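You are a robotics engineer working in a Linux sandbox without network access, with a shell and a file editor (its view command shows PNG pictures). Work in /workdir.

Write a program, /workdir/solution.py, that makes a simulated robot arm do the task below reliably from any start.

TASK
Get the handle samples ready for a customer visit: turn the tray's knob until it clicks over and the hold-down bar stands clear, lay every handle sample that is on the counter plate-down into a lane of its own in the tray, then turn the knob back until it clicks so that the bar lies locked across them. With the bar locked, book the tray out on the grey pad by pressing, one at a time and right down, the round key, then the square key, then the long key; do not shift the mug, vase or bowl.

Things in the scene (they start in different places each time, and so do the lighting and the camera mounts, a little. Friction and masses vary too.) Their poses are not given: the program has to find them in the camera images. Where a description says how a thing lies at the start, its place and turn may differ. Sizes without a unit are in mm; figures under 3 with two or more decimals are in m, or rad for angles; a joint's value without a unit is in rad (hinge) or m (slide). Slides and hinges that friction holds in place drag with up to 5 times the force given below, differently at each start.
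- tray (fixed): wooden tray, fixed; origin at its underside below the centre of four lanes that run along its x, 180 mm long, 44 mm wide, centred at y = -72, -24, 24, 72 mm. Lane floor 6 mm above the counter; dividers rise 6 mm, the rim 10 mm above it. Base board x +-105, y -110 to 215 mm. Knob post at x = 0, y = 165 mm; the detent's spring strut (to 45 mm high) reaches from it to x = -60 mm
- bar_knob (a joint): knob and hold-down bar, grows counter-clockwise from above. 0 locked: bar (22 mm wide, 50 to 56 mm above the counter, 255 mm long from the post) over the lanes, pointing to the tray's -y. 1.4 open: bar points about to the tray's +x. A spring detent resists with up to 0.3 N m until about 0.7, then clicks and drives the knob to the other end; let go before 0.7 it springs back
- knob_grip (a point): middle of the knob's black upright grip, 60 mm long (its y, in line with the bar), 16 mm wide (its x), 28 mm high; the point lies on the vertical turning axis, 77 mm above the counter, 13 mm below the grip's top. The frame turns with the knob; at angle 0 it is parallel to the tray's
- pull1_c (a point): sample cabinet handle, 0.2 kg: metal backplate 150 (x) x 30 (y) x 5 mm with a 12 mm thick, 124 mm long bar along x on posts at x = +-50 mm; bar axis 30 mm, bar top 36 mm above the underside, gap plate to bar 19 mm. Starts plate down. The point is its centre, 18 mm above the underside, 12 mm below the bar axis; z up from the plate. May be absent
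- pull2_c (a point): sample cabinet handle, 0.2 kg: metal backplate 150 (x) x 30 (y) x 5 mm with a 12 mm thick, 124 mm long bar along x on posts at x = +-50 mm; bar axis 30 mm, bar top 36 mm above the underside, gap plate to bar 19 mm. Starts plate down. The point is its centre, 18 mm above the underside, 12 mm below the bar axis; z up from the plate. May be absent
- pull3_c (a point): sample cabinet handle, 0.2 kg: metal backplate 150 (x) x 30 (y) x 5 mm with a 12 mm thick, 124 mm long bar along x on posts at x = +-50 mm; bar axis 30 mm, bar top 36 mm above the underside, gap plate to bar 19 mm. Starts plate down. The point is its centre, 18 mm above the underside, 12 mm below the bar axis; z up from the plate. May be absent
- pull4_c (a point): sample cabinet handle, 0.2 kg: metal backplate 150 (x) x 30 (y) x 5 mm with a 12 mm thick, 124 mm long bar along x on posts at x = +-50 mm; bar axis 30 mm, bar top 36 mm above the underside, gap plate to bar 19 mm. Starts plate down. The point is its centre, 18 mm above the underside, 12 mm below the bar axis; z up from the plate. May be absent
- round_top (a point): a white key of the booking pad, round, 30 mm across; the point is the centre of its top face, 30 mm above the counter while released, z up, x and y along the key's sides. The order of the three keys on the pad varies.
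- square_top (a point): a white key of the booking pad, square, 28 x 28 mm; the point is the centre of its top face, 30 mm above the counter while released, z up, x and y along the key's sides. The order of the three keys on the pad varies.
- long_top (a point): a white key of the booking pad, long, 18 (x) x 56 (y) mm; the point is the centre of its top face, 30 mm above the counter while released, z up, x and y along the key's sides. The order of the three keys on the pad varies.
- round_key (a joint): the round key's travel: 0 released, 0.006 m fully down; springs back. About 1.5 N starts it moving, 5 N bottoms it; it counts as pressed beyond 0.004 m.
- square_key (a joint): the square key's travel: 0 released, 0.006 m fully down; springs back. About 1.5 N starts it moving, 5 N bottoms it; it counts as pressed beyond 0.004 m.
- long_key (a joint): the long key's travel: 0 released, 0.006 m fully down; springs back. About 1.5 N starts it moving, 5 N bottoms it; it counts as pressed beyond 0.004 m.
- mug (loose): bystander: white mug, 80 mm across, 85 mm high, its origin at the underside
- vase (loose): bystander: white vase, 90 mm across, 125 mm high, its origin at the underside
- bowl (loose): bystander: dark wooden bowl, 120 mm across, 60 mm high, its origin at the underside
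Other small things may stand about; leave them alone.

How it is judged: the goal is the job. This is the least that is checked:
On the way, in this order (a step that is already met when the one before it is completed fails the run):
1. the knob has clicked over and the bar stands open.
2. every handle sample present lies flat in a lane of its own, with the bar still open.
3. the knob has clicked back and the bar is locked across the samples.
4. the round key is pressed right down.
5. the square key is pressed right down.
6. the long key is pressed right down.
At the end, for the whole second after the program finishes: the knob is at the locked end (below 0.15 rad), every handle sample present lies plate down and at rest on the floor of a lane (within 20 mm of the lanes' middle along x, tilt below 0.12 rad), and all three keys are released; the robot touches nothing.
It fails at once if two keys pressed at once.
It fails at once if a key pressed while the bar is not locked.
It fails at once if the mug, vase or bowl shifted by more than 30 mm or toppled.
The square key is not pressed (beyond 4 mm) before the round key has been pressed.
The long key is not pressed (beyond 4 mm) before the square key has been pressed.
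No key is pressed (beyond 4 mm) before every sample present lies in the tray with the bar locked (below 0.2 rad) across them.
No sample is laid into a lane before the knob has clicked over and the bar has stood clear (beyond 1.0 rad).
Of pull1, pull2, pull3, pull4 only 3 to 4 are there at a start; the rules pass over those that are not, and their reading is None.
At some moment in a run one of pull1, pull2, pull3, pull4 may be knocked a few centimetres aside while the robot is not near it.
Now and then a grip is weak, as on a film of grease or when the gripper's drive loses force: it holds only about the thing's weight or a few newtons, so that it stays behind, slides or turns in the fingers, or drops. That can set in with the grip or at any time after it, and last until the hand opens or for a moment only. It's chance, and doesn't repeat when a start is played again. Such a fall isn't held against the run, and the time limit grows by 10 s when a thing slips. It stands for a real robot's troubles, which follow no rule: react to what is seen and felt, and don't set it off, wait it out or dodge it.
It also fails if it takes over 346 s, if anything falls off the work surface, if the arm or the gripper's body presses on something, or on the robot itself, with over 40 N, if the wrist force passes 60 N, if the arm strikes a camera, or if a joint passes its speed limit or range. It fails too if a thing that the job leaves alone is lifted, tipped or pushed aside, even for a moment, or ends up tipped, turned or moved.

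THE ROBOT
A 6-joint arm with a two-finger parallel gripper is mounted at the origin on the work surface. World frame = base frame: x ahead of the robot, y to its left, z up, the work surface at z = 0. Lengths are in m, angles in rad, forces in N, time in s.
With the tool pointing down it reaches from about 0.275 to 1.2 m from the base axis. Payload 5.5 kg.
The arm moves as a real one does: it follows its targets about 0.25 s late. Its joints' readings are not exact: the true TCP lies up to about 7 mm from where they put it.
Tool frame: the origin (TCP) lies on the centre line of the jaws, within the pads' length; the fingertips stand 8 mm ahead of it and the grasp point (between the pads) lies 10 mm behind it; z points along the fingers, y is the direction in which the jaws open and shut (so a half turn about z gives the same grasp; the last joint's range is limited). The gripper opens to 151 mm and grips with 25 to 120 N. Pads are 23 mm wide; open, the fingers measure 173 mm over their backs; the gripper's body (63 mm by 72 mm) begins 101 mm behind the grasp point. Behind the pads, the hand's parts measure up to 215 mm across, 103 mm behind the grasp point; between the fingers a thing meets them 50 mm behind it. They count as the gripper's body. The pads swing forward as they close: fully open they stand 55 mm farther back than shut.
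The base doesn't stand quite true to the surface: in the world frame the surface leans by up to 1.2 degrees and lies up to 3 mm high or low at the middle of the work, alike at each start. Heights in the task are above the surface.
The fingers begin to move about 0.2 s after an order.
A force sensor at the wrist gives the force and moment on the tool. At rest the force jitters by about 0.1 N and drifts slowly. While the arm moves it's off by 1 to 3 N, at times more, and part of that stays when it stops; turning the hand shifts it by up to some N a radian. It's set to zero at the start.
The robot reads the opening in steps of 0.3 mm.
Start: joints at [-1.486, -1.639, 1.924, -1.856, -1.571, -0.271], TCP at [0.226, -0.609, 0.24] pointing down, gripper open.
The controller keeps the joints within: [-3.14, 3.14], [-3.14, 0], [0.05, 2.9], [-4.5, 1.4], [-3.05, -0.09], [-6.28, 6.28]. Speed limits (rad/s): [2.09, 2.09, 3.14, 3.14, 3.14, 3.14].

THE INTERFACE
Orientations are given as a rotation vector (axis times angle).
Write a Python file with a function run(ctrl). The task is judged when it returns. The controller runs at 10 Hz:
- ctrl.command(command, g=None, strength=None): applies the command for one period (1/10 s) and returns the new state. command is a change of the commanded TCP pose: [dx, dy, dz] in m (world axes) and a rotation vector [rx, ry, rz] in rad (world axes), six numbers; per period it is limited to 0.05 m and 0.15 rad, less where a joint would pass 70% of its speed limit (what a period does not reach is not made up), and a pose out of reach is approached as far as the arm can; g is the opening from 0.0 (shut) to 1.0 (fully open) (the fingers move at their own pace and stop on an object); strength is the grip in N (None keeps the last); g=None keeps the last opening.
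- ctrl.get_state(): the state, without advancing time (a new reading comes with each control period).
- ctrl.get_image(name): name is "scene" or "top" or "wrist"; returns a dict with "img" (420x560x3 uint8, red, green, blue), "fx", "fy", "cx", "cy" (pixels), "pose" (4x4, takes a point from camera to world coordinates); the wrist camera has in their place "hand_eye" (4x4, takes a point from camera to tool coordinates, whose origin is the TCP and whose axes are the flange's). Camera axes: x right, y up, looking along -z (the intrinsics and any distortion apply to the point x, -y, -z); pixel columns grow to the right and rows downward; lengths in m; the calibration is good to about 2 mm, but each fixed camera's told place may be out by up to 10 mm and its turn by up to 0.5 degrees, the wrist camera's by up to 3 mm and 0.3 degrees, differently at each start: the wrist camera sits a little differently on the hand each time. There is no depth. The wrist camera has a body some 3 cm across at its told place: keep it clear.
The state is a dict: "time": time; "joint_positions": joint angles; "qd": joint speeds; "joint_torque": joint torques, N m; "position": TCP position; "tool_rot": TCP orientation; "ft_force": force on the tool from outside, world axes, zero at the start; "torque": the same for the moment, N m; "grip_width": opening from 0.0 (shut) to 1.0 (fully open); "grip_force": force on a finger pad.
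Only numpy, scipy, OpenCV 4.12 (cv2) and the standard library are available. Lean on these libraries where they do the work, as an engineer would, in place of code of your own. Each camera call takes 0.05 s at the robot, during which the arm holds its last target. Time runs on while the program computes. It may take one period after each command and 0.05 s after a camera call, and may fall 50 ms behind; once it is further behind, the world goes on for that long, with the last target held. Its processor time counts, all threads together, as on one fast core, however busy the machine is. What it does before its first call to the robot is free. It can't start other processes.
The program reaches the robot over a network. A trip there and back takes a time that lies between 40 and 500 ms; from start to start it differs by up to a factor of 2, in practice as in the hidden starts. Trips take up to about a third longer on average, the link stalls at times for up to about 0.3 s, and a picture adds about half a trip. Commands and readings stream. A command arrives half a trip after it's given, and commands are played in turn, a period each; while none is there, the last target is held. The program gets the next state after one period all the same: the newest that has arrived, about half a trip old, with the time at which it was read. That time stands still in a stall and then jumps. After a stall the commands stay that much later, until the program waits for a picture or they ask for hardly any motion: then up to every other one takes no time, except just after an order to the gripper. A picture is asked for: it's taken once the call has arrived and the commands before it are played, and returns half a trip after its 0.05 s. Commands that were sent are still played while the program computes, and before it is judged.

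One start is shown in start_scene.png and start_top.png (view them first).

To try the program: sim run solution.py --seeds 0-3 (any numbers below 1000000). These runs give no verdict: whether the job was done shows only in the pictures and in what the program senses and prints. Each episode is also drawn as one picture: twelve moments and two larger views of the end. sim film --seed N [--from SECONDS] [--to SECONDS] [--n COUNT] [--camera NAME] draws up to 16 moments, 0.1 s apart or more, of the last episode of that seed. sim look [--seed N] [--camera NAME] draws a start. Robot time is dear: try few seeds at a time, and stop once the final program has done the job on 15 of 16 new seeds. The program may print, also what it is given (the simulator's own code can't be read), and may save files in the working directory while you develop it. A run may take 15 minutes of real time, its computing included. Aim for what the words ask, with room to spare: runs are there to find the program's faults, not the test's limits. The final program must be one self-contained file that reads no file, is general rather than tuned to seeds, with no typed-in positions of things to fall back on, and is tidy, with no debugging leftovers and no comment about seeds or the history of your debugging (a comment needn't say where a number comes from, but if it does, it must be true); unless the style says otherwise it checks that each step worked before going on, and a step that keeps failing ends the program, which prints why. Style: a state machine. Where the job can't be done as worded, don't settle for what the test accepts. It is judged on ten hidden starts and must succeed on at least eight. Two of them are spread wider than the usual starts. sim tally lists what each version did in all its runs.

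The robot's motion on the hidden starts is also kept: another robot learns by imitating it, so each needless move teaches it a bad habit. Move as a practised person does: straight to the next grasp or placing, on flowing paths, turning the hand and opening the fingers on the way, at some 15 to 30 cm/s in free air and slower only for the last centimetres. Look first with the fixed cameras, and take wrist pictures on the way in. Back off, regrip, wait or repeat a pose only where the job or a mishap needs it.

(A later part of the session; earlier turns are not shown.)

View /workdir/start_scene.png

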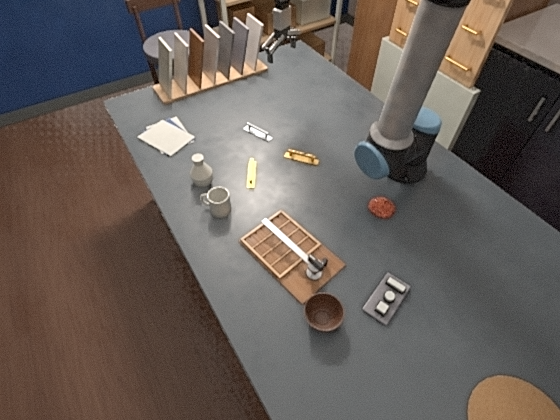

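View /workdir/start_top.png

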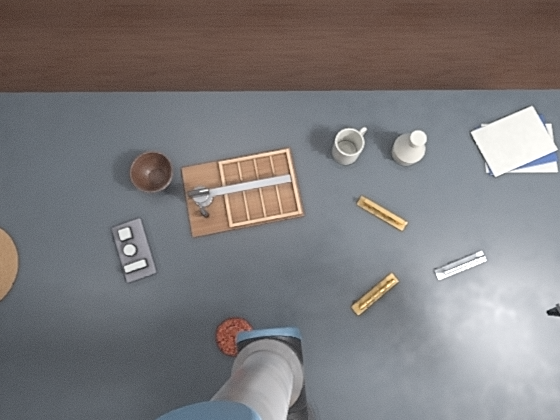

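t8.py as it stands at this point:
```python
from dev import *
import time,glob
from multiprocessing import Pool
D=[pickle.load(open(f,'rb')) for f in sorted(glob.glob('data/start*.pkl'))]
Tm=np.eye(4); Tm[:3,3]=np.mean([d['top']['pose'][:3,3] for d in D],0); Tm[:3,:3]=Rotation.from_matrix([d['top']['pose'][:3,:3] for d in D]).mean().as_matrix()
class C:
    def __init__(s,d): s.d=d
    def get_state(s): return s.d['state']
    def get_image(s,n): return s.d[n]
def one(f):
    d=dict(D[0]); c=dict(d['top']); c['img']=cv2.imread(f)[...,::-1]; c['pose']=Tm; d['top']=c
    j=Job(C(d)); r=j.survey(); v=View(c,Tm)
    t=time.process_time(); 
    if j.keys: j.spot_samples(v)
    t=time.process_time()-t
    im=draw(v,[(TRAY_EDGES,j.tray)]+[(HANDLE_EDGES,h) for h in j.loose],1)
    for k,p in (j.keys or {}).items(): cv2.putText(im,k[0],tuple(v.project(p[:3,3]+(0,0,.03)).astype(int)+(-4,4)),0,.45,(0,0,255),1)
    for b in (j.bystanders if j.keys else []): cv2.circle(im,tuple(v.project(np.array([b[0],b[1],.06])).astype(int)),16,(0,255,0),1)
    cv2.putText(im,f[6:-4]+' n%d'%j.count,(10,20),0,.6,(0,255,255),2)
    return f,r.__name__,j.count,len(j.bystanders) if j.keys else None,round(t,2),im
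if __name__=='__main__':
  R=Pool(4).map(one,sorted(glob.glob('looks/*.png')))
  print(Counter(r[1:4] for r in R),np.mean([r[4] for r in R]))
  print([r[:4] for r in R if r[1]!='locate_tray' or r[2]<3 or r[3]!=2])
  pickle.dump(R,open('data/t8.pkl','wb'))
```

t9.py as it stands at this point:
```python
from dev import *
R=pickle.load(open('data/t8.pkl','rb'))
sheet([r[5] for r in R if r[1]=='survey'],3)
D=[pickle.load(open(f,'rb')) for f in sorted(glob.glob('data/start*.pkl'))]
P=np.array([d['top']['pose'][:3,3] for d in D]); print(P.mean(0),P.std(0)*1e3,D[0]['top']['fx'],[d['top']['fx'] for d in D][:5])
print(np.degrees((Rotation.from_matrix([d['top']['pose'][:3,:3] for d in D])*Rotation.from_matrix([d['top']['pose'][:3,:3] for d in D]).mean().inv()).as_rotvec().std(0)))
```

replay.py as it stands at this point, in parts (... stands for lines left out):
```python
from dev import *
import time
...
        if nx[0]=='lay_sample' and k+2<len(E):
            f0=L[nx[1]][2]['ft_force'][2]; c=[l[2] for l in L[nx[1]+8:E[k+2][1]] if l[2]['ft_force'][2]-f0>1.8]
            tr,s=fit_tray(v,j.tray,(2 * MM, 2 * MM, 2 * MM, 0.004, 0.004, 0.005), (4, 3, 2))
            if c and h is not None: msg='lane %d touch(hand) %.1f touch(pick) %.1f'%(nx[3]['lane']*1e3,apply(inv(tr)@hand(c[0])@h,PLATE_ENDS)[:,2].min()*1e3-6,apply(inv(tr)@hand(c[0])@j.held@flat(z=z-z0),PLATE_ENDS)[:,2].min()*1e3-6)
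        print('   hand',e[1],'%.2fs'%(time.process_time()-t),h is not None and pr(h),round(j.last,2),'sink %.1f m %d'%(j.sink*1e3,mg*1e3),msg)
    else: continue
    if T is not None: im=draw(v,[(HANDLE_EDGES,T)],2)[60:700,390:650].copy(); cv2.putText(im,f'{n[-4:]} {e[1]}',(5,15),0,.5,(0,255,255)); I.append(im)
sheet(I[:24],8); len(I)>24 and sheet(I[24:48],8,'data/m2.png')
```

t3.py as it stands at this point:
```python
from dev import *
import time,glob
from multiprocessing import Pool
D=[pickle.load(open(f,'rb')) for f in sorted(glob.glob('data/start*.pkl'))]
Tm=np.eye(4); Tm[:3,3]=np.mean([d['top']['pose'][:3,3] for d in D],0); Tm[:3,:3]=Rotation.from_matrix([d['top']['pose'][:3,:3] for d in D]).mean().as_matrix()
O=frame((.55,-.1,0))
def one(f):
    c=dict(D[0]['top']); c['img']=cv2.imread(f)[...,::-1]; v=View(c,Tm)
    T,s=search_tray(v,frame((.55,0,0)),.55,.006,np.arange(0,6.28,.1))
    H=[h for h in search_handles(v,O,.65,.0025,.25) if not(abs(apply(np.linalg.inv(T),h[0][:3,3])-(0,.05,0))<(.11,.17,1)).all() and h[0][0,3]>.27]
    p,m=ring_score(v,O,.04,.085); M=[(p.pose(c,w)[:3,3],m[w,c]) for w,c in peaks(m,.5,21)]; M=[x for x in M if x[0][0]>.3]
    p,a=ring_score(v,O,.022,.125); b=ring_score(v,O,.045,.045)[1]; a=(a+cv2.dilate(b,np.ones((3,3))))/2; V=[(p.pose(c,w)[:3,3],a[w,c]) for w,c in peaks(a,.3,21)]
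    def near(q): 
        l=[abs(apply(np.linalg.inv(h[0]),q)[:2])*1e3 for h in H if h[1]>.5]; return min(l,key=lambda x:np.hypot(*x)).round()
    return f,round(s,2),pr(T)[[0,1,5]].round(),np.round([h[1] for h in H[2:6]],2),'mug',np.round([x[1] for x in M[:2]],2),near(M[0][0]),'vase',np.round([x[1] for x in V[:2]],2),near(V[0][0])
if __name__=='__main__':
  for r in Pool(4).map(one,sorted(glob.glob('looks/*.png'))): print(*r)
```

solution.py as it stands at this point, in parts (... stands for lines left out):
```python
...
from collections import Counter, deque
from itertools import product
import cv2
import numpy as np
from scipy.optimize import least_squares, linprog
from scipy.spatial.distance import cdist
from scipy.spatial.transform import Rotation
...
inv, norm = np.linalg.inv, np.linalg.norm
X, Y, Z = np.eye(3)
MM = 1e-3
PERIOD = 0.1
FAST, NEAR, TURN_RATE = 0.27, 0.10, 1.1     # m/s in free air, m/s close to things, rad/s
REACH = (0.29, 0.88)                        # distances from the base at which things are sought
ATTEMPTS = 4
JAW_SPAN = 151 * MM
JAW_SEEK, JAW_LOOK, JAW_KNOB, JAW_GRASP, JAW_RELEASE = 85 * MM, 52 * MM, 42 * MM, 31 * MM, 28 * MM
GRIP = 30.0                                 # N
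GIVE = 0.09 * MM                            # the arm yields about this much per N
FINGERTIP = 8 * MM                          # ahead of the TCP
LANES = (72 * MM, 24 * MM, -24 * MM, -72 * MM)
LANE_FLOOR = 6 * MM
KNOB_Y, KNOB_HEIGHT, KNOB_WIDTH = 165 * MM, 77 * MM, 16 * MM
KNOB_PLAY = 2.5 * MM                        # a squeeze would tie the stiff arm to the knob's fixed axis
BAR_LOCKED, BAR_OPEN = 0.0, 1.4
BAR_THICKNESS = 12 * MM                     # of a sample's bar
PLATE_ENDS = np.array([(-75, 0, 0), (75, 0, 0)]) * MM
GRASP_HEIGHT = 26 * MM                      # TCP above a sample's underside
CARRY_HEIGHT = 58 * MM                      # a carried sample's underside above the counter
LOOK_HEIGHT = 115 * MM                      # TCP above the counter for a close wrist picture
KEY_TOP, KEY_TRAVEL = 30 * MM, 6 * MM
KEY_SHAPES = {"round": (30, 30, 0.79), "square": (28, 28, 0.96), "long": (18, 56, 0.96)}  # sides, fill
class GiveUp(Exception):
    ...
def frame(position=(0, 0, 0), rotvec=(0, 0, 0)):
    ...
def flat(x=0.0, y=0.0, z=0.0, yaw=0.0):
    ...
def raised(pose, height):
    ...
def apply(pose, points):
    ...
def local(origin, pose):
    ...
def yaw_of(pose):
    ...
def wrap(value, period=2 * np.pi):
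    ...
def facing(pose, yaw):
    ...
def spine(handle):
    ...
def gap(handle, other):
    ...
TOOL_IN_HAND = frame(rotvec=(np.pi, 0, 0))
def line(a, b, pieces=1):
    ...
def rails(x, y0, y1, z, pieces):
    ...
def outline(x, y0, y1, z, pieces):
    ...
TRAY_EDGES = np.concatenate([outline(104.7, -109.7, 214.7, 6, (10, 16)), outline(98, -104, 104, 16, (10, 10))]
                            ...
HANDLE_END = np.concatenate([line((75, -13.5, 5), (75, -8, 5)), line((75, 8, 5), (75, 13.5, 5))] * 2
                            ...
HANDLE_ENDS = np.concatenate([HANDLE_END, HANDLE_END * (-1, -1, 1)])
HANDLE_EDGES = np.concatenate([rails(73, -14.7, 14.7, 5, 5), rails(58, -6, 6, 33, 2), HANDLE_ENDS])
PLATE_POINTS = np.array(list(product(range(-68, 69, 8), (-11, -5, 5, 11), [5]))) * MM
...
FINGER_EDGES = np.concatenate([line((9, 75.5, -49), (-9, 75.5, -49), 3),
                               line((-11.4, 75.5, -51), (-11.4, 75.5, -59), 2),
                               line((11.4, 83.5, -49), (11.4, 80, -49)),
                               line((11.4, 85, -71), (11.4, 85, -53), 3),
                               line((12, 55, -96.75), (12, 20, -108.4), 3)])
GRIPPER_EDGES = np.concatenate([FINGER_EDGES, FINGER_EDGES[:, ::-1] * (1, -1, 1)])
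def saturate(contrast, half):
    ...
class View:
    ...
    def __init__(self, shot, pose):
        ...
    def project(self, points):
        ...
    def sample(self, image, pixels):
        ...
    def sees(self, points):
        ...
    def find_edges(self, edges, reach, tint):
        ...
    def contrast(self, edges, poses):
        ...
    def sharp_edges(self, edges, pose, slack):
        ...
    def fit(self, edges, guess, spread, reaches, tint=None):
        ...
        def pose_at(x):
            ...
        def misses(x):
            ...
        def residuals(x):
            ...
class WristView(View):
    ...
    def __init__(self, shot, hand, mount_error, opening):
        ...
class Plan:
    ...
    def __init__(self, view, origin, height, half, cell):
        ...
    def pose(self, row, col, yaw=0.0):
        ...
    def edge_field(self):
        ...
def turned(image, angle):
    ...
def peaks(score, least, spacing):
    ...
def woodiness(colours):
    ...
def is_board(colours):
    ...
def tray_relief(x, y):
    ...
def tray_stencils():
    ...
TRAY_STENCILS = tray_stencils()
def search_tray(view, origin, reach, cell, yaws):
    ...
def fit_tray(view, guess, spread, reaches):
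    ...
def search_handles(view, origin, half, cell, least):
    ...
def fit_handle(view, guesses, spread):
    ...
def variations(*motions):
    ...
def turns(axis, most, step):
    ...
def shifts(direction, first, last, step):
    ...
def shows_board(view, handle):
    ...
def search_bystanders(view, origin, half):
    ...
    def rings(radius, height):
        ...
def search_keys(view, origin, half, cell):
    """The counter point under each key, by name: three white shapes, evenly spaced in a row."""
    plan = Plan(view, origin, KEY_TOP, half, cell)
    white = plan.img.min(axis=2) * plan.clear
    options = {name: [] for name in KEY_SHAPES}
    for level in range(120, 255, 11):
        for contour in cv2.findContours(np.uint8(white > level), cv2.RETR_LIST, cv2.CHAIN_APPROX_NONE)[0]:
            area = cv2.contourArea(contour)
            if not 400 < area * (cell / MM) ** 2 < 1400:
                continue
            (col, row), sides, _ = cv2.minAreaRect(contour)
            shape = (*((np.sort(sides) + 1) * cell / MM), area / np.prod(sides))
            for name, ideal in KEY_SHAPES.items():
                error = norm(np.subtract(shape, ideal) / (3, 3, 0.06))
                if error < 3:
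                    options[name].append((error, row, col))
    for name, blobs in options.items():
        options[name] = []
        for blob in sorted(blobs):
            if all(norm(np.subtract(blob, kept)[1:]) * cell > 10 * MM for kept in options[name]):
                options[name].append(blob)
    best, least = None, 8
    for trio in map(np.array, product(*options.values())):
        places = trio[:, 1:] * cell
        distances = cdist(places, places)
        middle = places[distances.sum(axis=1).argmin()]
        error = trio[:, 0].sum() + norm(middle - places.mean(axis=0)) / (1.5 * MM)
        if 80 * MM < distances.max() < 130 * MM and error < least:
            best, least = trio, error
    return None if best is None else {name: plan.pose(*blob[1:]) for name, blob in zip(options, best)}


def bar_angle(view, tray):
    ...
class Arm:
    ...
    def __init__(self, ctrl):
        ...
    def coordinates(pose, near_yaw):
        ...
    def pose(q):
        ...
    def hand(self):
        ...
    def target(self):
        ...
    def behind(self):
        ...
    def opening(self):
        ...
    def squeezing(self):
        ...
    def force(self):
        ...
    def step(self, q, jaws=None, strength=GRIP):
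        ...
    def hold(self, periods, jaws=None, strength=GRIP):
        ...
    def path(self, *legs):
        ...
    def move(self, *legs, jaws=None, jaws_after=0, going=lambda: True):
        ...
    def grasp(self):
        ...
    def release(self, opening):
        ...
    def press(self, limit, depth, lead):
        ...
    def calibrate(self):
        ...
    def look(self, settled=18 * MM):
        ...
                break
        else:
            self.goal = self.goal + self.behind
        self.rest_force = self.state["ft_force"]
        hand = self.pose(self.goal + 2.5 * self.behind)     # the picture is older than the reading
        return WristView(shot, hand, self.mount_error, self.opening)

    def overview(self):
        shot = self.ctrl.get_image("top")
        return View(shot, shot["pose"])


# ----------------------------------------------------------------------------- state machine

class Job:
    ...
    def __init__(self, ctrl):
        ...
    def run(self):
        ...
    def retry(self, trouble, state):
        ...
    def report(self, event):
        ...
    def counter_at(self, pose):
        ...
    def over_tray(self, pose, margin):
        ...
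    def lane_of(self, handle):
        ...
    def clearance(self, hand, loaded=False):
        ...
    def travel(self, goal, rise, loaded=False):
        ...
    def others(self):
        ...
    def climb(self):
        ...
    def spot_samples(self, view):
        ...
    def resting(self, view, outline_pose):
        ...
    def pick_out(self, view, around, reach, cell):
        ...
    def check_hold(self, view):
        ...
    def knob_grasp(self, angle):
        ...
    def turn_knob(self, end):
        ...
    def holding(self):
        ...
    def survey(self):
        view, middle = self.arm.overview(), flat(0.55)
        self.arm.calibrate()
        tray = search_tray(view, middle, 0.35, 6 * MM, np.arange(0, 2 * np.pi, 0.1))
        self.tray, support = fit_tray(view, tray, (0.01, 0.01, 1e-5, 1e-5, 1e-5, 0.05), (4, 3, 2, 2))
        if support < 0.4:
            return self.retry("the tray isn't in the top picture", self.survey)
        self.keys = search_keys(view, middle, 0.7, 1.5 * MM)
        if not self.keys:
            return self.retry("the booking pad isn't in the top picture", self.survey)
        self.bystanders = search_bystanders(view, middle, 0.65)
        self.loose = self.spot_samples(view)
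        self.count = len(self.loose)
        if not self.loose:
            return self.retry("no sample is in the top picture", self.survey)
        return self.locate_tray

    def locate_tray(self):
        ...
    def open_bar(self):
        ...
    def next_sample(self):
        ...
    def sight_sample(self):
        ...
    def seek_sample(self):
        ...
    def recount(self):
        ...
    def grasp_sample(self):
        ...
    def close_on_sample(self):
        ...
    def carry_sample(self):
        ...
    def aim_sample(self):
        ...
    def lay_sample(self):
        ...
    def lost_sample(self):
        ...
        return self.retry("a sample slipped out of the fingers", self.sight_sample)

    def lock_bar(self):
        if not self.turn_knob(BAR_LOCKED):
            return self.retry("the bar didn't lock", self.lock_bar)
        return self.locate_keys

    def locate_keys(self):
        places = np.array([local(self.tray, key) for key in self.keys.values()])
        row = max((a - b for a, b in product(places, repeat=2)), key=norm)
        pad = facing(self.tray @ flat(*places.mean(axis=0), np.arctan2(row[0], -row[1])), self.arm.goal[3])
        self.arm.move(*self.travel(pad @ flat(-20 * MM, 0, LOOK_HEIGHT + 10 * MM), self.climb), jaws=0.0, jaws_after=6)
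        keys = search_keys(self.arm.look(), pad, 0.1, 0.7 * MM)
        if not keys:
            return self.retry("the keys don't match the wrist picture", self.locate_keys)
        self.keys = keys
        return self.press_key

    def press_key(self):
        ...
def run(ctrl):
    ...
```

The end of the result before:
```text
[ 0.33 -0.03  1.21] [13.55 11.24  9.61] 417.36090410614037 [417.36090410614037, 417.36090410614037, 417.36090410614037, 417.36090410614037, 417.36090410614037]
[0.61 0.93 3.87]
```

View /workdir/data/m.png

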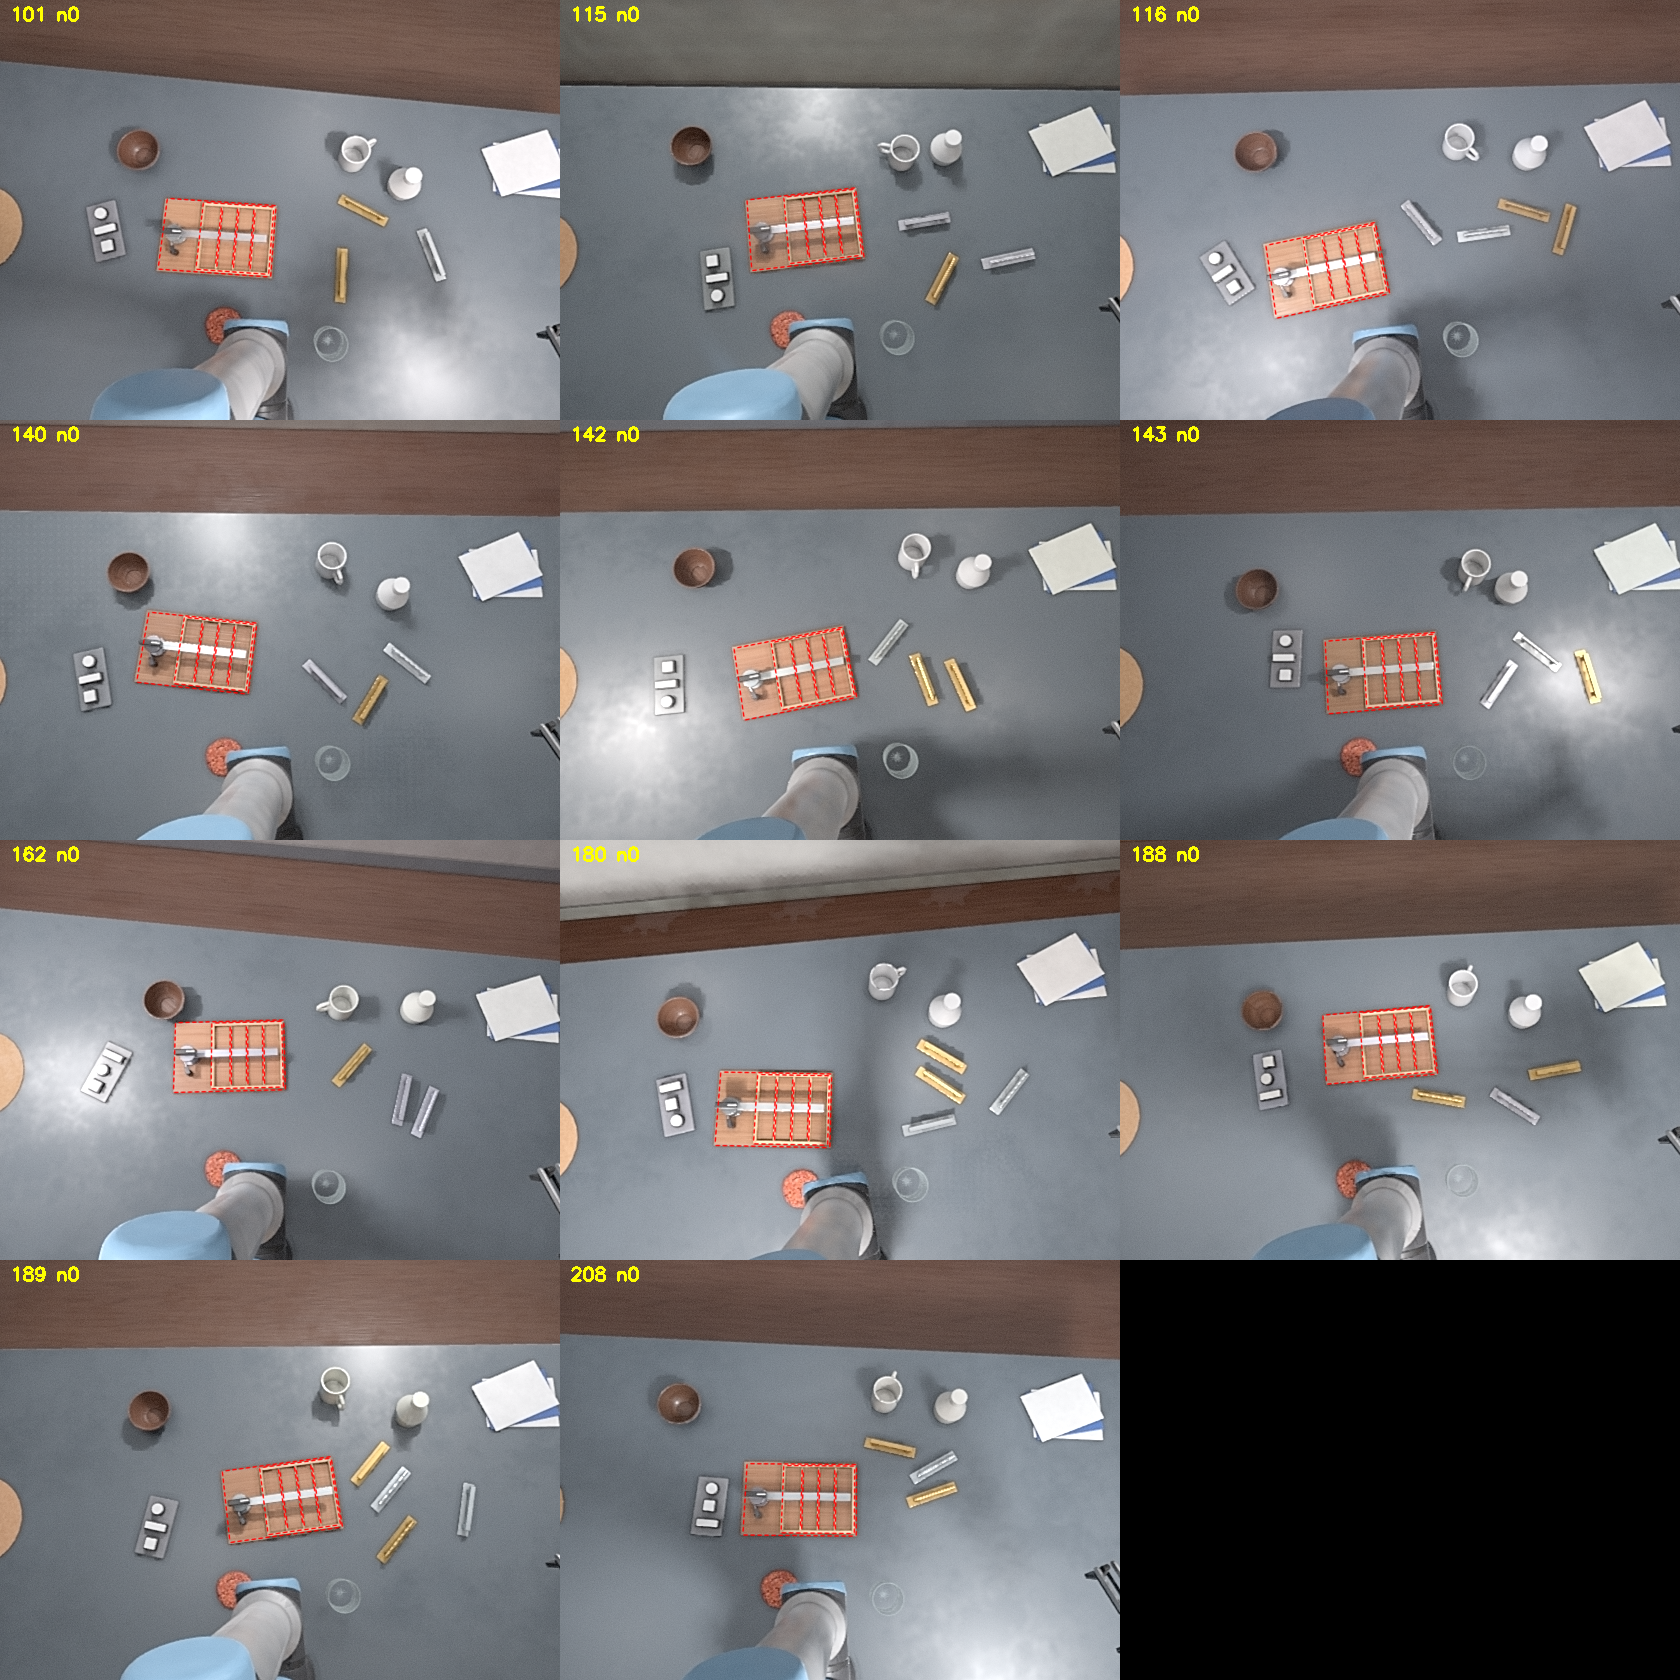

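```bash
cd /workdir && cat > t9.py <<'E'
from t8 import *
I=[]
for n,c in ((142,(108,265)),(162,(107,232)),(101,(105,230)),(116,(107,272))):
    im=cv2.imread(f'looks/{n}.png')[c[1]-50:c[1]+50,c[0]-50:c[0]+50]; I.append(cv2.resize(im,None,fx=4.2,fy=4.2,interpolation=cv2.INTER_CUBIC))
a=np.hstack(I)
os.system('sim look --seed 162 --camera scene; sim look --seed 142 --camera scene')
cv2.imwrite('data/m.png',a)
for n in (101,115,116,140,143,180,188,189,208):
    c=dict(D[0]['top']); c['img']=cv2.imread(f'looks/{n}.png')[...,::-1]; v=View(c,Tm)
    T=search_tray(v,flat(.55),.35,.006,np.arange(0,6.28,.1))
    a=fit_tray(v,T,(0.01, 0.01, 1e-5, 1e-5, 1e-5, 0.05), (4, 3, 2, 2)); b=fit_tray(v,T,(0.01, 0.01, .01, 1e-5, 1e-5, 0.05), (4, 3, 2, 2))
    print(n,round(a[1],2),round(b[1],2),pr(a[0]),pr(b[0]))
E
OMP_NUM_THREADS=1 python t9.py; ls -t pics | head -3
```

View /workdir/data/m.png

```text
picture: /workdir/pics/look_138.png
picture: /workdir/pics/look_139.png
101 0.36 0.66 [502.41 113.67   0.    -0.    -0.    -4.33] [495.71 109.58  31.84  -0.    -0.    -4.08]
115 0.39 0.57 [536.62  36.38   0.    -0.    -0.     6.19] [530.03  34.53  27.47  -0.    -0.     6.41]
116 0.31 0.58 [423.6  143.61   0.     0.    -0.    11.71] [423.49 139.92  33.32  -0.    -0.    11.61]
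140 0.33 0.59 [514.65 174.13   0.    -0.    -0.    -6.34] [511.84 168.36  31.65  -0.    -0.    -6.55]
143 0.4 0.64 [464.53 -17.42   0.    -0.    -0.     4.31] [463.3  -17.54  31.84  -0.    -0.     4.18]
180 0.37 0.67 [411.94 121.64   0.    -0.    -0.    -1.37] [412.4  116.61  30.74   0.     0.    -1.37]
188 0.64 0.66 [607.84  -6.38   0.     0.    -0.     4.88] [604.93  -6.62   9.27   0.     0.     4.87]
189 0.39 0.6 [506.68 -71.29   0.    -0.     0.     7.43] [500.28 -70.83  29.32  -0.     0.     7.53]
208 0.4 0.63 [498.35  47.25   0.    -0.    -0.    -0.9 ] [496.22  46.06  31.34  -0.    -0.    -1.09]
look_139.png
look_138.png
film_41_7.png
```

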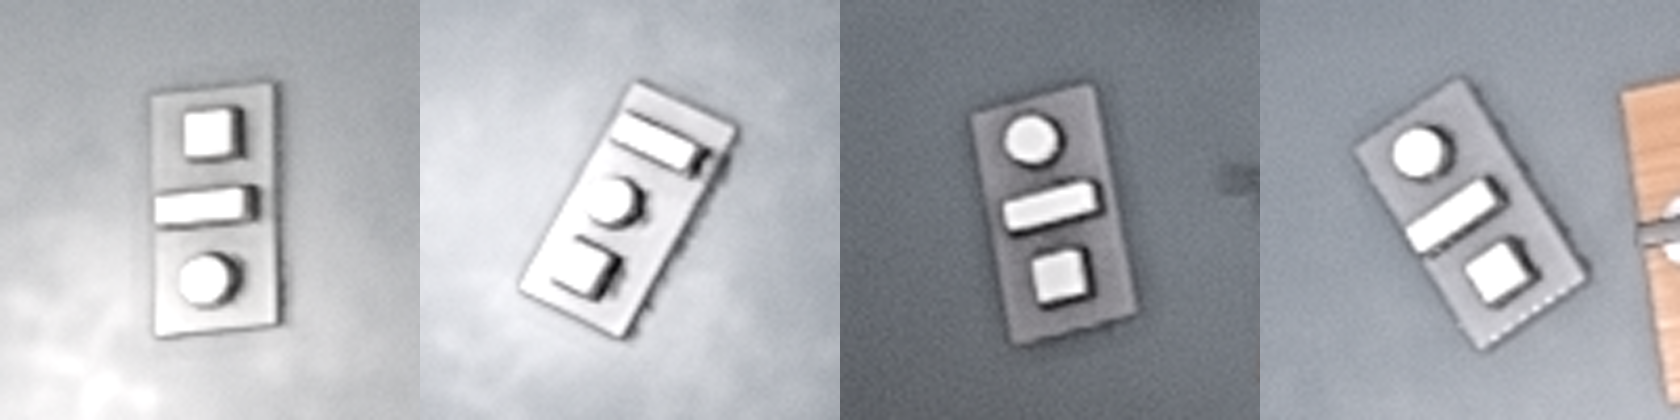

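```bash
cd /workdir && cat > t9.py <<'E'
from t8 import *
import solution,inspect
src=inspect.getsource(search_keys).replace("    best, least = None, 8","    print({k:np.round(v,1).tolist() for k,v in options.items()})\n    best, least = None, 8").replace("        if 80 * MM","        if distances.max()<.15: print(error,distances.max())\n        if 80 * MM")
exec(src)
for n in (142,162,188):
    c=dict(D[0]['top']); c['img']=cv2.imread(f'looks/{n}.png')[...,::-1]; v=View(c,Tm)
    print(n,search_keys(v,flat(.55),.7,.0015) is not None)
a=[cv2.imread(f'pics/look_{i}.png') for i in (138,139)]
L,P,E=load('709b8719'); p=[p for p in P if p['tag']=='locate_keys'][-1]
sheet([cv2.resize(x,(560,420)) for x in a]+[p['img'][...,::-1]])
k=E[-1][3]['keys']; print({n:pr(q) for n,q in k.items()})
E
OMP_NUM_THREADS=1 python t9.py
```

View /workdir/data/m.png

```text
{'round': [[0.5, 781.5, 353.0], [1.6, 785.4, 417.8], [2.5, 749.4, 317.5], [2.8, 499.1, 304.8]], 'square': [[1.3, 785.5, 418.0], [2.6, 781.5, 352.0]], 'long': [[1.8, 786.5, 385.0]]}
5.603151326739201 0.09768444093098964
15.339711466420074 0.05008515210381981
15.56064437184188 0.049489779875170586
7.941378043174764 0.09891447700161947
15.880057078219522 0.115590275559757
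142 True
{'round': [[0.8, 165.0, 589.5], [3.0, 868.3, 210.3]], 'square': [], 'long': [[1.9, 780.7, 478.5]]}
162 False
{'round': [[0.6, 712.5, 433.0], [0.9, 709.8, 466.1], [1.8, 283.4, 133.3], [2.6, 513.5, 536.5]], 'square': [[1.6, 710.0, 466.2], [1.9, 712.5, 433.0]], 'long': [[1.7, 702.8, 401.9]]}
8.063793182543677 0.09706290763078675
15.09153321183855 0.048810966606637696
25.728759805615525 0.09706290763078675
8.767164354539029 0.09680947212032127
188 False
{'round': array([559.18, 328.25,   9.79,  -0.15,  -0.32, -87.32]), 'square': array([510.7 , 325.78,   9.65,  -0.15,  -0.32, -87.32]), 'long': array([606.63, 331.02,   9.93,  -0.15,  -0.32, -87.32])}
```

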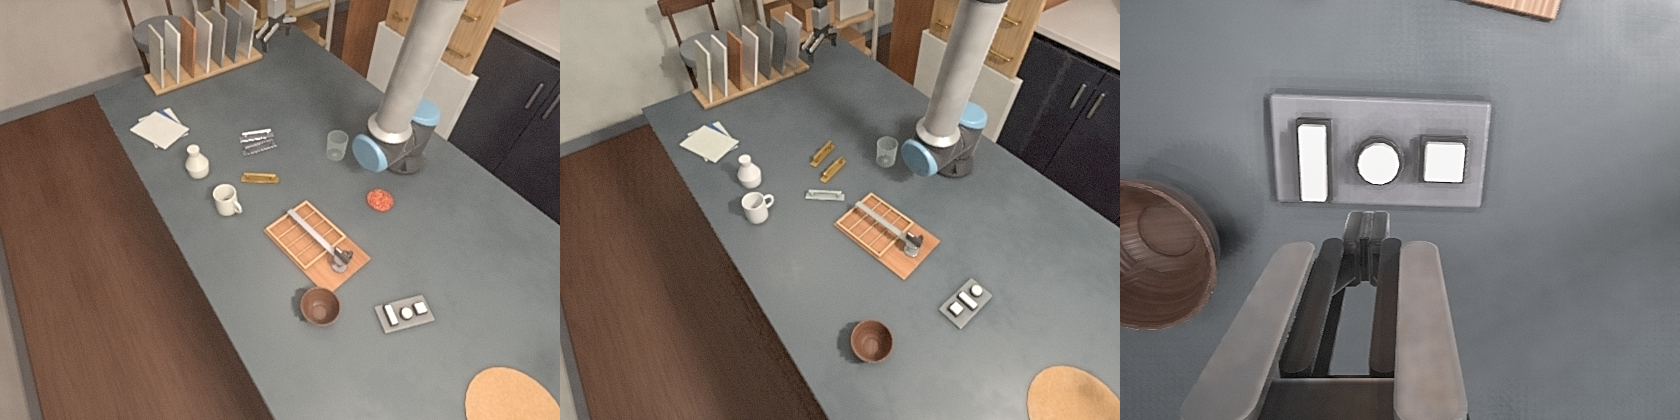

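```bash
cd /workdir && python - <<'E'
s=open('solution.py').read()
def rep(a,b):
    global s
    assert s.count(a)==1,(a,s.count(a)); s=s.replace(a,b)
rep("best, least = None, 8\n","best, least = None, 9\n")
rep("places.mean(axis=0)) / (1.5 * MM)","places.mean(axis=0)) / (2 * MM)")
rep('''    def overview(self):
        shot = self.ctrl.get_image("top")''','''    def overview(self, camera="top"):
        shot = self.ctrl.get_image(camera)''')
rep('''        if support < 0.4:
            return self.retry("the tray isn't in the top picture", self.survey)
        self.keys = search_keys(view, middle, 0.7, 1.5 * MM)
        if not self.keys:
            return self.retry("the booking pad isn't in the top picture", self.survey)
''','''        if support < 0.25:
            return self.retry("the tray isn't in the top picture", self.survey)
        self.keys = (search_keys(view, middle, 0.7, 1.5 * MM)
                     or search_keys(self.arm.overview("scene"), middle, 0.7, 1.5 * MM))
        if not self.keys:
            return self.retry("neither fixed camera shows the booking pad", self.survey)
''')
rep('''        self.arm.move(*self.travel(pad @ flat(-20 * MM, 0, LOOK_HEIGHT + 10 * MM), self.climb), jaws=0.0, jaws_after=6)
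        keys = search_keys(self.arm.look(), pad, 0.1, 0.7 * MM)
        if not keys:
            return self.retry("the keys don't match the wrist picture", self.locate_keys)
        self.keys = keys
        return self.press_key
''','''        for x, y in np.array([(-20, 0), (-70, 0), (-40, 90), (-40, -90)]) * MM:     # glare moves with the camera
            legs = self.travel(pad @ flat(x, y, LOOK_HEIGHT + 10 * MM), self.climb)
            self.arm.move(*legs, jaws=0.0, jaws_after=6)
            keys = search_keys(self.arm.look(), pad, 0.11, 0.7 * MM)
            if keys:
                self.keys = keys
                return self.press_key
            self.report("the keys don't match the wrist picture")
        raise GiveUp("the wrist camera can't make out the keys from any side")
''')
open('solution.py','w').write(s)
E
OMP_NUM_THREADS=1 python t8.py | cut -c1-400
cat > t9.py <<'E'
from t8 import *
for d in D:
    a=search_keys(View(d['top'],d['top']['pose']),flat(.55),.7,.0015); b=search_keys(View(d['scene'],d['scene']['pose']),flat(.55),.7,.0015)
    print(a is not None, b and a and [((a[k]-b[k])[:2,3]*1e3).round() for k in a])
R=pickle.load(open('data/t8.pkl','rb'))
I=[cv2.resize(r[5][0:340,40:540],None,fx=.66,fy=.66,interpolation=cv2.INTER_AREA) for r in R if r[2]==3]
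for x,r in zip(I,[r for r in R if r[2]==3]): cv2.putText(x,r[0][6:9],(50,14),0,.5,(255,255,255),1)
sheet(I[:30],5); sheet(I[30:],5,'data/m2.png')
E
OMP_NUM_THREADS=1 python t9.py
```

View /workdir/data/m.png

View /workdir/data/m2.png

```text
Counter({('locate_tray', 3, 3): 42, ('locate_tray', 4, 3): 34, ('locate_tray', 4, 2): 25, ('locate_tray', 3, 2): 19}) 0.4585000000000001
[('looks/100.png', 'locate_tray', 4, 3), ('looks/101.png', 'locate_tray', 3, 3), ('looks/103.png', 'locate_tray', 3, 3), ('looks/104.png', 'locate_tray', 3, 3), ('looks/105.png', 'locate_tray', 3, 3), ('looks/106.png', 'locate_tray', 3, 3), ('looks/108.png', 'locate_tray', 4, 3), ('looks/112.png', 'locate_tray', 3, 3), ('looks/114.png', 'locate_tray', 3, 3), ('looks/115.png', 'locate_tray', 3, 3),
True [array([-11.,  15.]), array([-11.,  15.]), array([-11.,  14.])]
True [array([27.,  6.]), array([26.,  6.]), array([26.,  6.])]
True [array([12., -7.]), array([12., -8.]), array([11., -7.])]
True [array([-1., -5.]), array([-1., -6.]), array([-2., -6.])]
True [array([7., 9.]), array([5., 8.]), array([5., 8.])]
True [array([5., 1.]), array([7., 2.]), array([4., 0.])]
True [array([-8., -1.]), array([-8., -1.]), array([-8., -1.])]
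True [array([ 8., -5.]), array([ 8., -5.]), array([ 7., -5.])]
True [array([-6.,  3.]), array([-6.,  3.]), array([-6.,  2.])]
True [array([19.,  1.]), array([18., -1.]), array([18.,  1.])]
True [array([-48.,  30.]), array([ 39., -13.]), array([-4.,  9.])]
True [array([ 2., -5.]), array([ 1., -5.]), array([ 1., -5.])]
True [array([15., 10.]), array([14.,  9.]), array([14.,  9.])]
True [array([-2.,  6.]), array([-3.,  6.]), array([-2.,  6.])]
True [array([-3.,  4.]), array([-3.,  3.]), array([-3.,  3.])]
True [array([2., 3.]), array([3., 2.]), array([2., 3.])]
True [array([ -9., -17.]), array([-10., -17.]), array([ -9., -17.])]
True [array([-15.,   9.]), array([-15.,   9.]), array([-15.,   9.])]
True [array([15.,  7.]), array([16.,  7.]), array([16.,  7.])]
True [array([-1., -4.]), array([-1., -3.]), array([-1., -3.])]
True [array([-1.,  0.]), array([-3.,  1.]), array([-1.,  1.])]
True [array([14., 15.]), array([14., 16.]), array([13., 16.])]
True [array([11., -9.]), array([  9., -10.]), array([ 10., -10.])]
True [array([12., -5.]), array([11., -5.]), array([12., -5.])]
```

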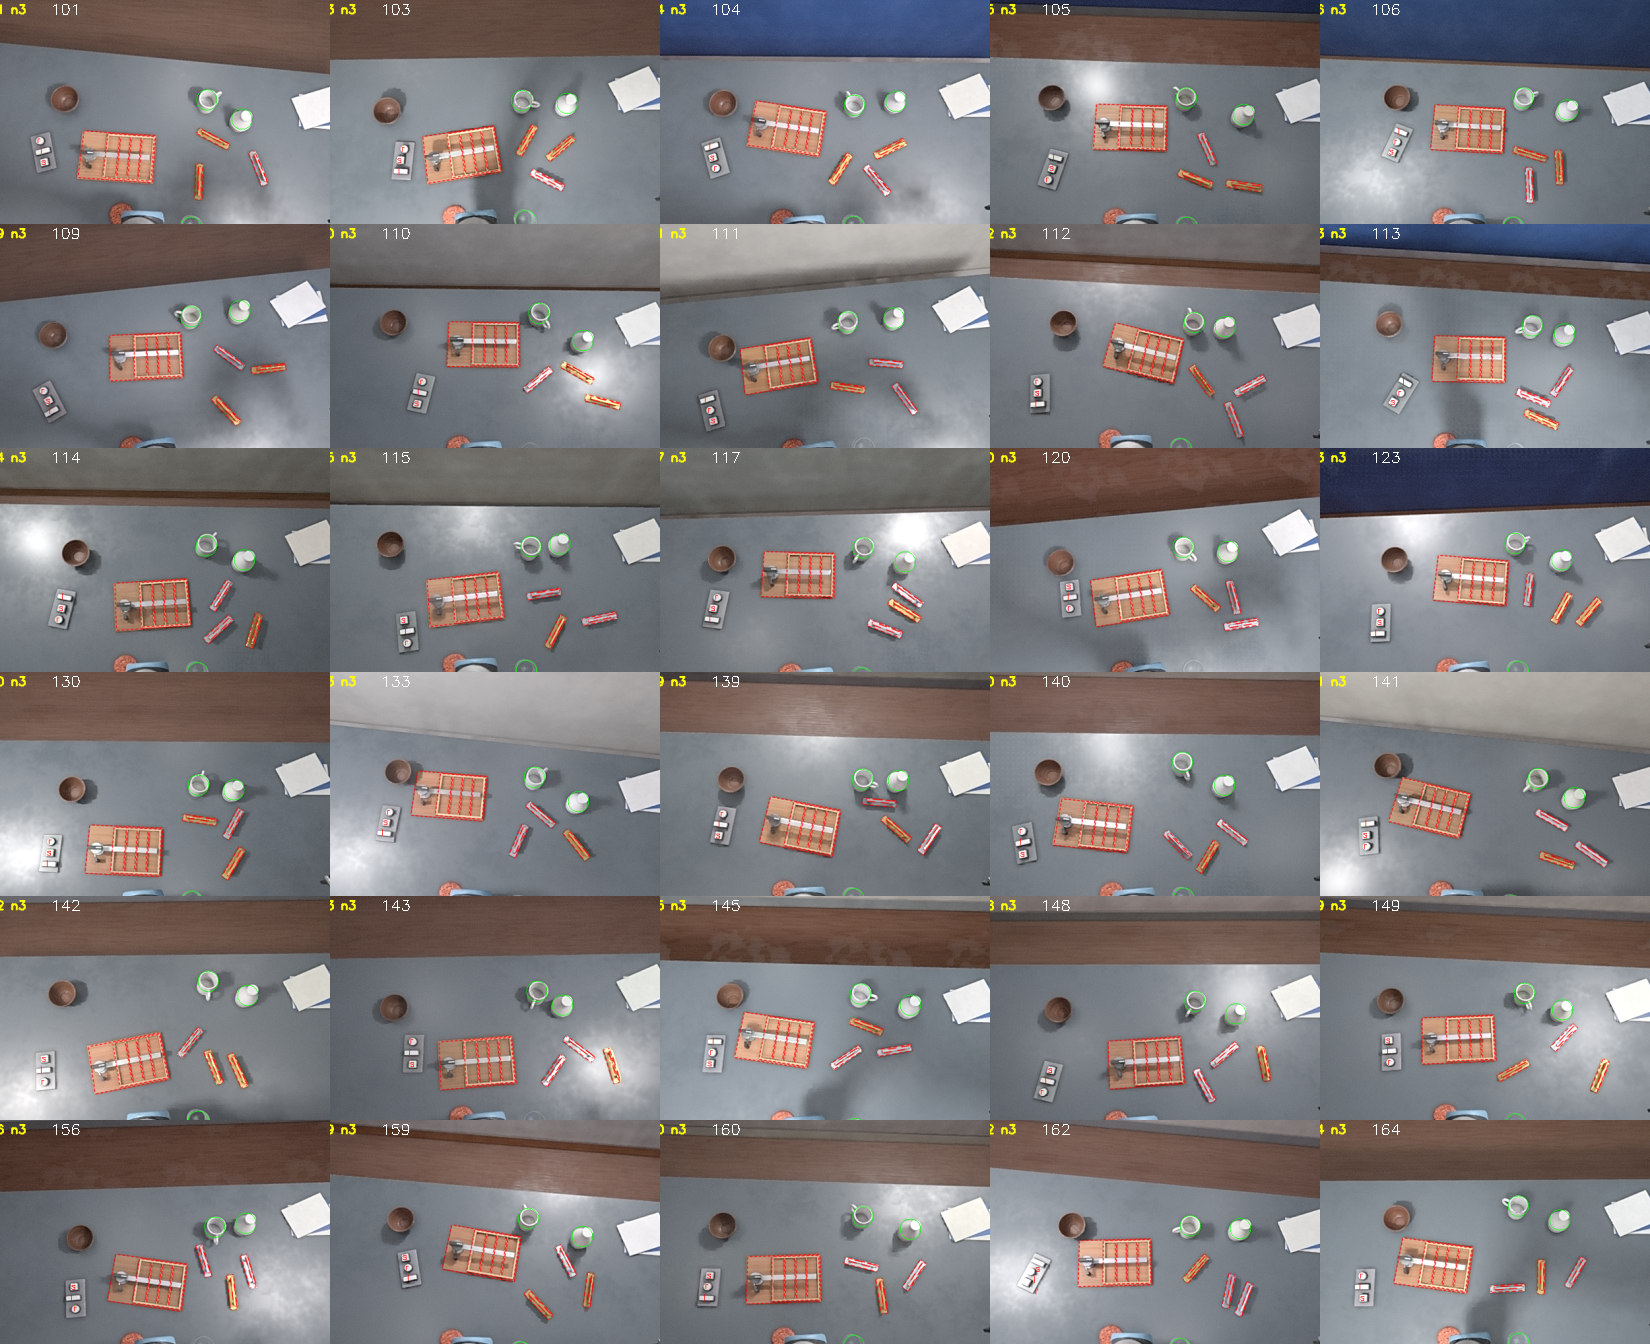

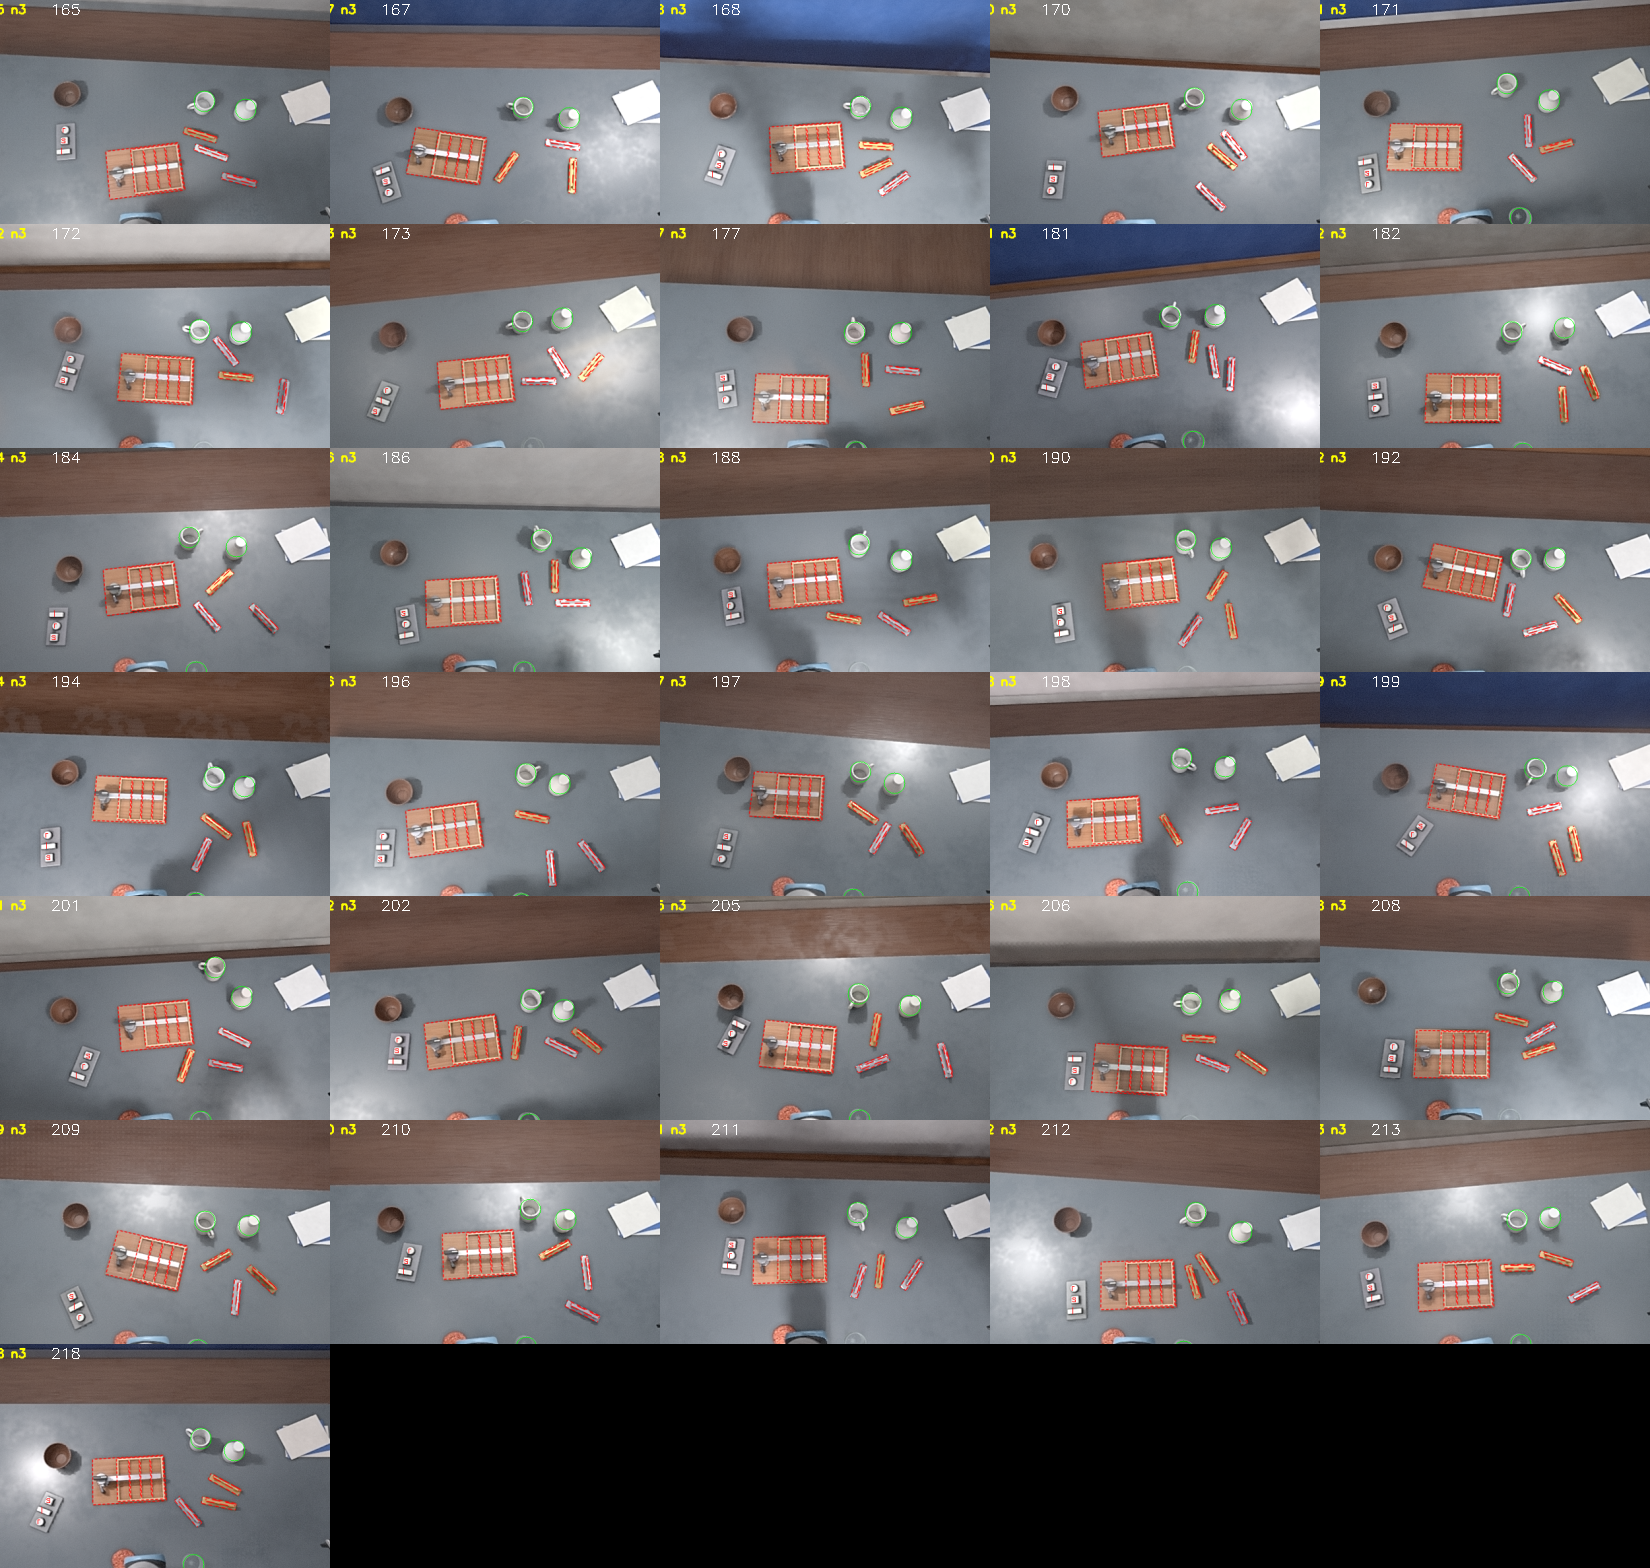

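```bash
cd /workdir && cat > t9.py <<'E'
from t8 import *
def one(f):
    d=dict(D[0]); c=dict(d['top']); c['img']=cv2.imread(f)[...,::-1]; c['pose']=Tm; d['top']=c
    j=Job(C(d)); r=j.survey(); v=View(c,Tm)
    plan=Plan(v,flat(.75,.35),.06,.25,.0025); field,t=plan.edge_field(),np.arange(-30,31)*plan.cell; at=t+1j*t[:,None]
    ring=np.exp(-((np.abs(at)-.06)/.002)**2); st=-ring*np.exp(2j*np.angle(at))/ring.sum()
    sc=cv2.filter2D(field.real,-1,st.real)+cv2.filter2D(field.imag,-1,st.imag); p=plan.pose(*np.unravel_index(sc.argmax(),sc.shape))
    return f[6:9],round(float(sc.max()),2),round(min(norm((k-p)[:2,3]) for k in j.keys.values())*1e3-60),round(norm((j.tray@flat(0,.165)-p)[:2,3])*1e3-60)
if __name__=='__main__':
    R=Pool(4).map(one,sorted(glob.glob('looks/*.png'))); print(sorted(R,key=lambda r:r[2])[:6]); print(sorted(R,key=lambda r:r[3])[:6])
E
OMP_NUM_THREADS=1 python t9.py
cat solution.py harness.py hook_drop.py > trial.py; sim run trial.py --seeds 7-10
```

```text
[('120', 0.66, 50, 192), ('205', 0.76, 64, 216), ('119', 0.71, 67, 242), ('136', 0.87, 68, 205), ('172', 0.67, 69, 285), ('107', 0.74, 74, 229)]
[('193', 0.7, 211, 63), ('131', 0.66, 141, 72), ('133', 0.66, 119, 80), ('158', 0.77, 148, 83), ('197', 0.66, 236, 83), ('155', 0.77, 103, 86)]
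seed 7: ran (79.71 s, 2.77 s of it while the program computed)
  peaks (forces smoothed over 0.04 s; joint_speed as a share of its limit): {'wrist_N': 25.71, 'joint_speed': 0.35}
  printed:
    log 7482f586
    forced drop at 15 step 130
    16.9 s: a sample slipped out of the fingers
    18.2 s: a sample has moved partly out of sight
    forced drop at 13 step 271
    33.9 s: a sample slipped out of the fingers
    35.4 s: a sample has moved partly out of sight
    39.4 s: a sample has moved partly out of sight
    forced drop at 20 step 368
    46.0 s: a sample slipped out of the fingers
    47.3 s: a sample has moved partly out of sight
    The samples are locked in the tray and it is booked out.
seed 8: ran (71.3 s, 1.93 s of it while the program computed)
  peaks (forces smoothed over 0.04 s; joint_speed as a share of its limit): {'wrist_N': 25.8, 'joint_speed': 0.35}
  printed:
    log 74831e64
    forced drop at 17 step 136
    17.4 s: a sample slipped out of the fingers
    forced drop at 20 step 211
    26.1 s: a sample slipped out of the fingers
    forced drop at 20 step 290
    35.0 s: a sample slipped out of the fingers
    39.3 s: a sample slipped out of the fingers
    The samples are locked in the tray and it is booked out.
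seed 9: ran (76.81 s, 1.84 s of it while the program computed)
  peaks (forces smoothed over 0.04 s; joint_speed as a share of its limit): {'wrist_N': 23.75, 'joint_speed': 0.48}
  printed:
    log 7483165a
    forced drop at 17 step 131
    16.6 s: a sample slipped out of the fingers
    forced drop at 8 step 258
    31.8 s: a sample slipped out of the fingers
    forced drop at 2 step 397
    47.3 s: a sample slipped out of the fingers
    The samples are locked in the tray and it is booked out.
seed 10: ran (85.42 s, 2.01 s of it while the program computed)
  peaks (forces smoothed over 0.04 s; joint_speed as a share of its limit): {'wrist_N': 25.23, 'joint_speed': 0.43}
  printed:
    log 748327e2
    forced drop at 21 step 144
    23.1 s: a sample doesn't seem to lie flat in its lane
    forced drop at 4 step 257
    31.4 s: a sample slipped out of the fingers
    44.6 s: a sample has moved partly out of sight
    forced drop at 19 step 430
    50.9 s: a sample slipped out of the fingers
    52.5 s: a sample has moved partly out of sight
    The samples are locked in the tray and it is booked out.
seed 7 drawn, picture: /workdir/pics/film_45_7.png
seed 8 drawn, picture: /workdir/pics/film_45_8.png
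seed 9 drawn, picture: /workdir/pics/film_45_9.png
seed 10 drawn, picture: /workdir/pics/film_45_10.png
4 run
```

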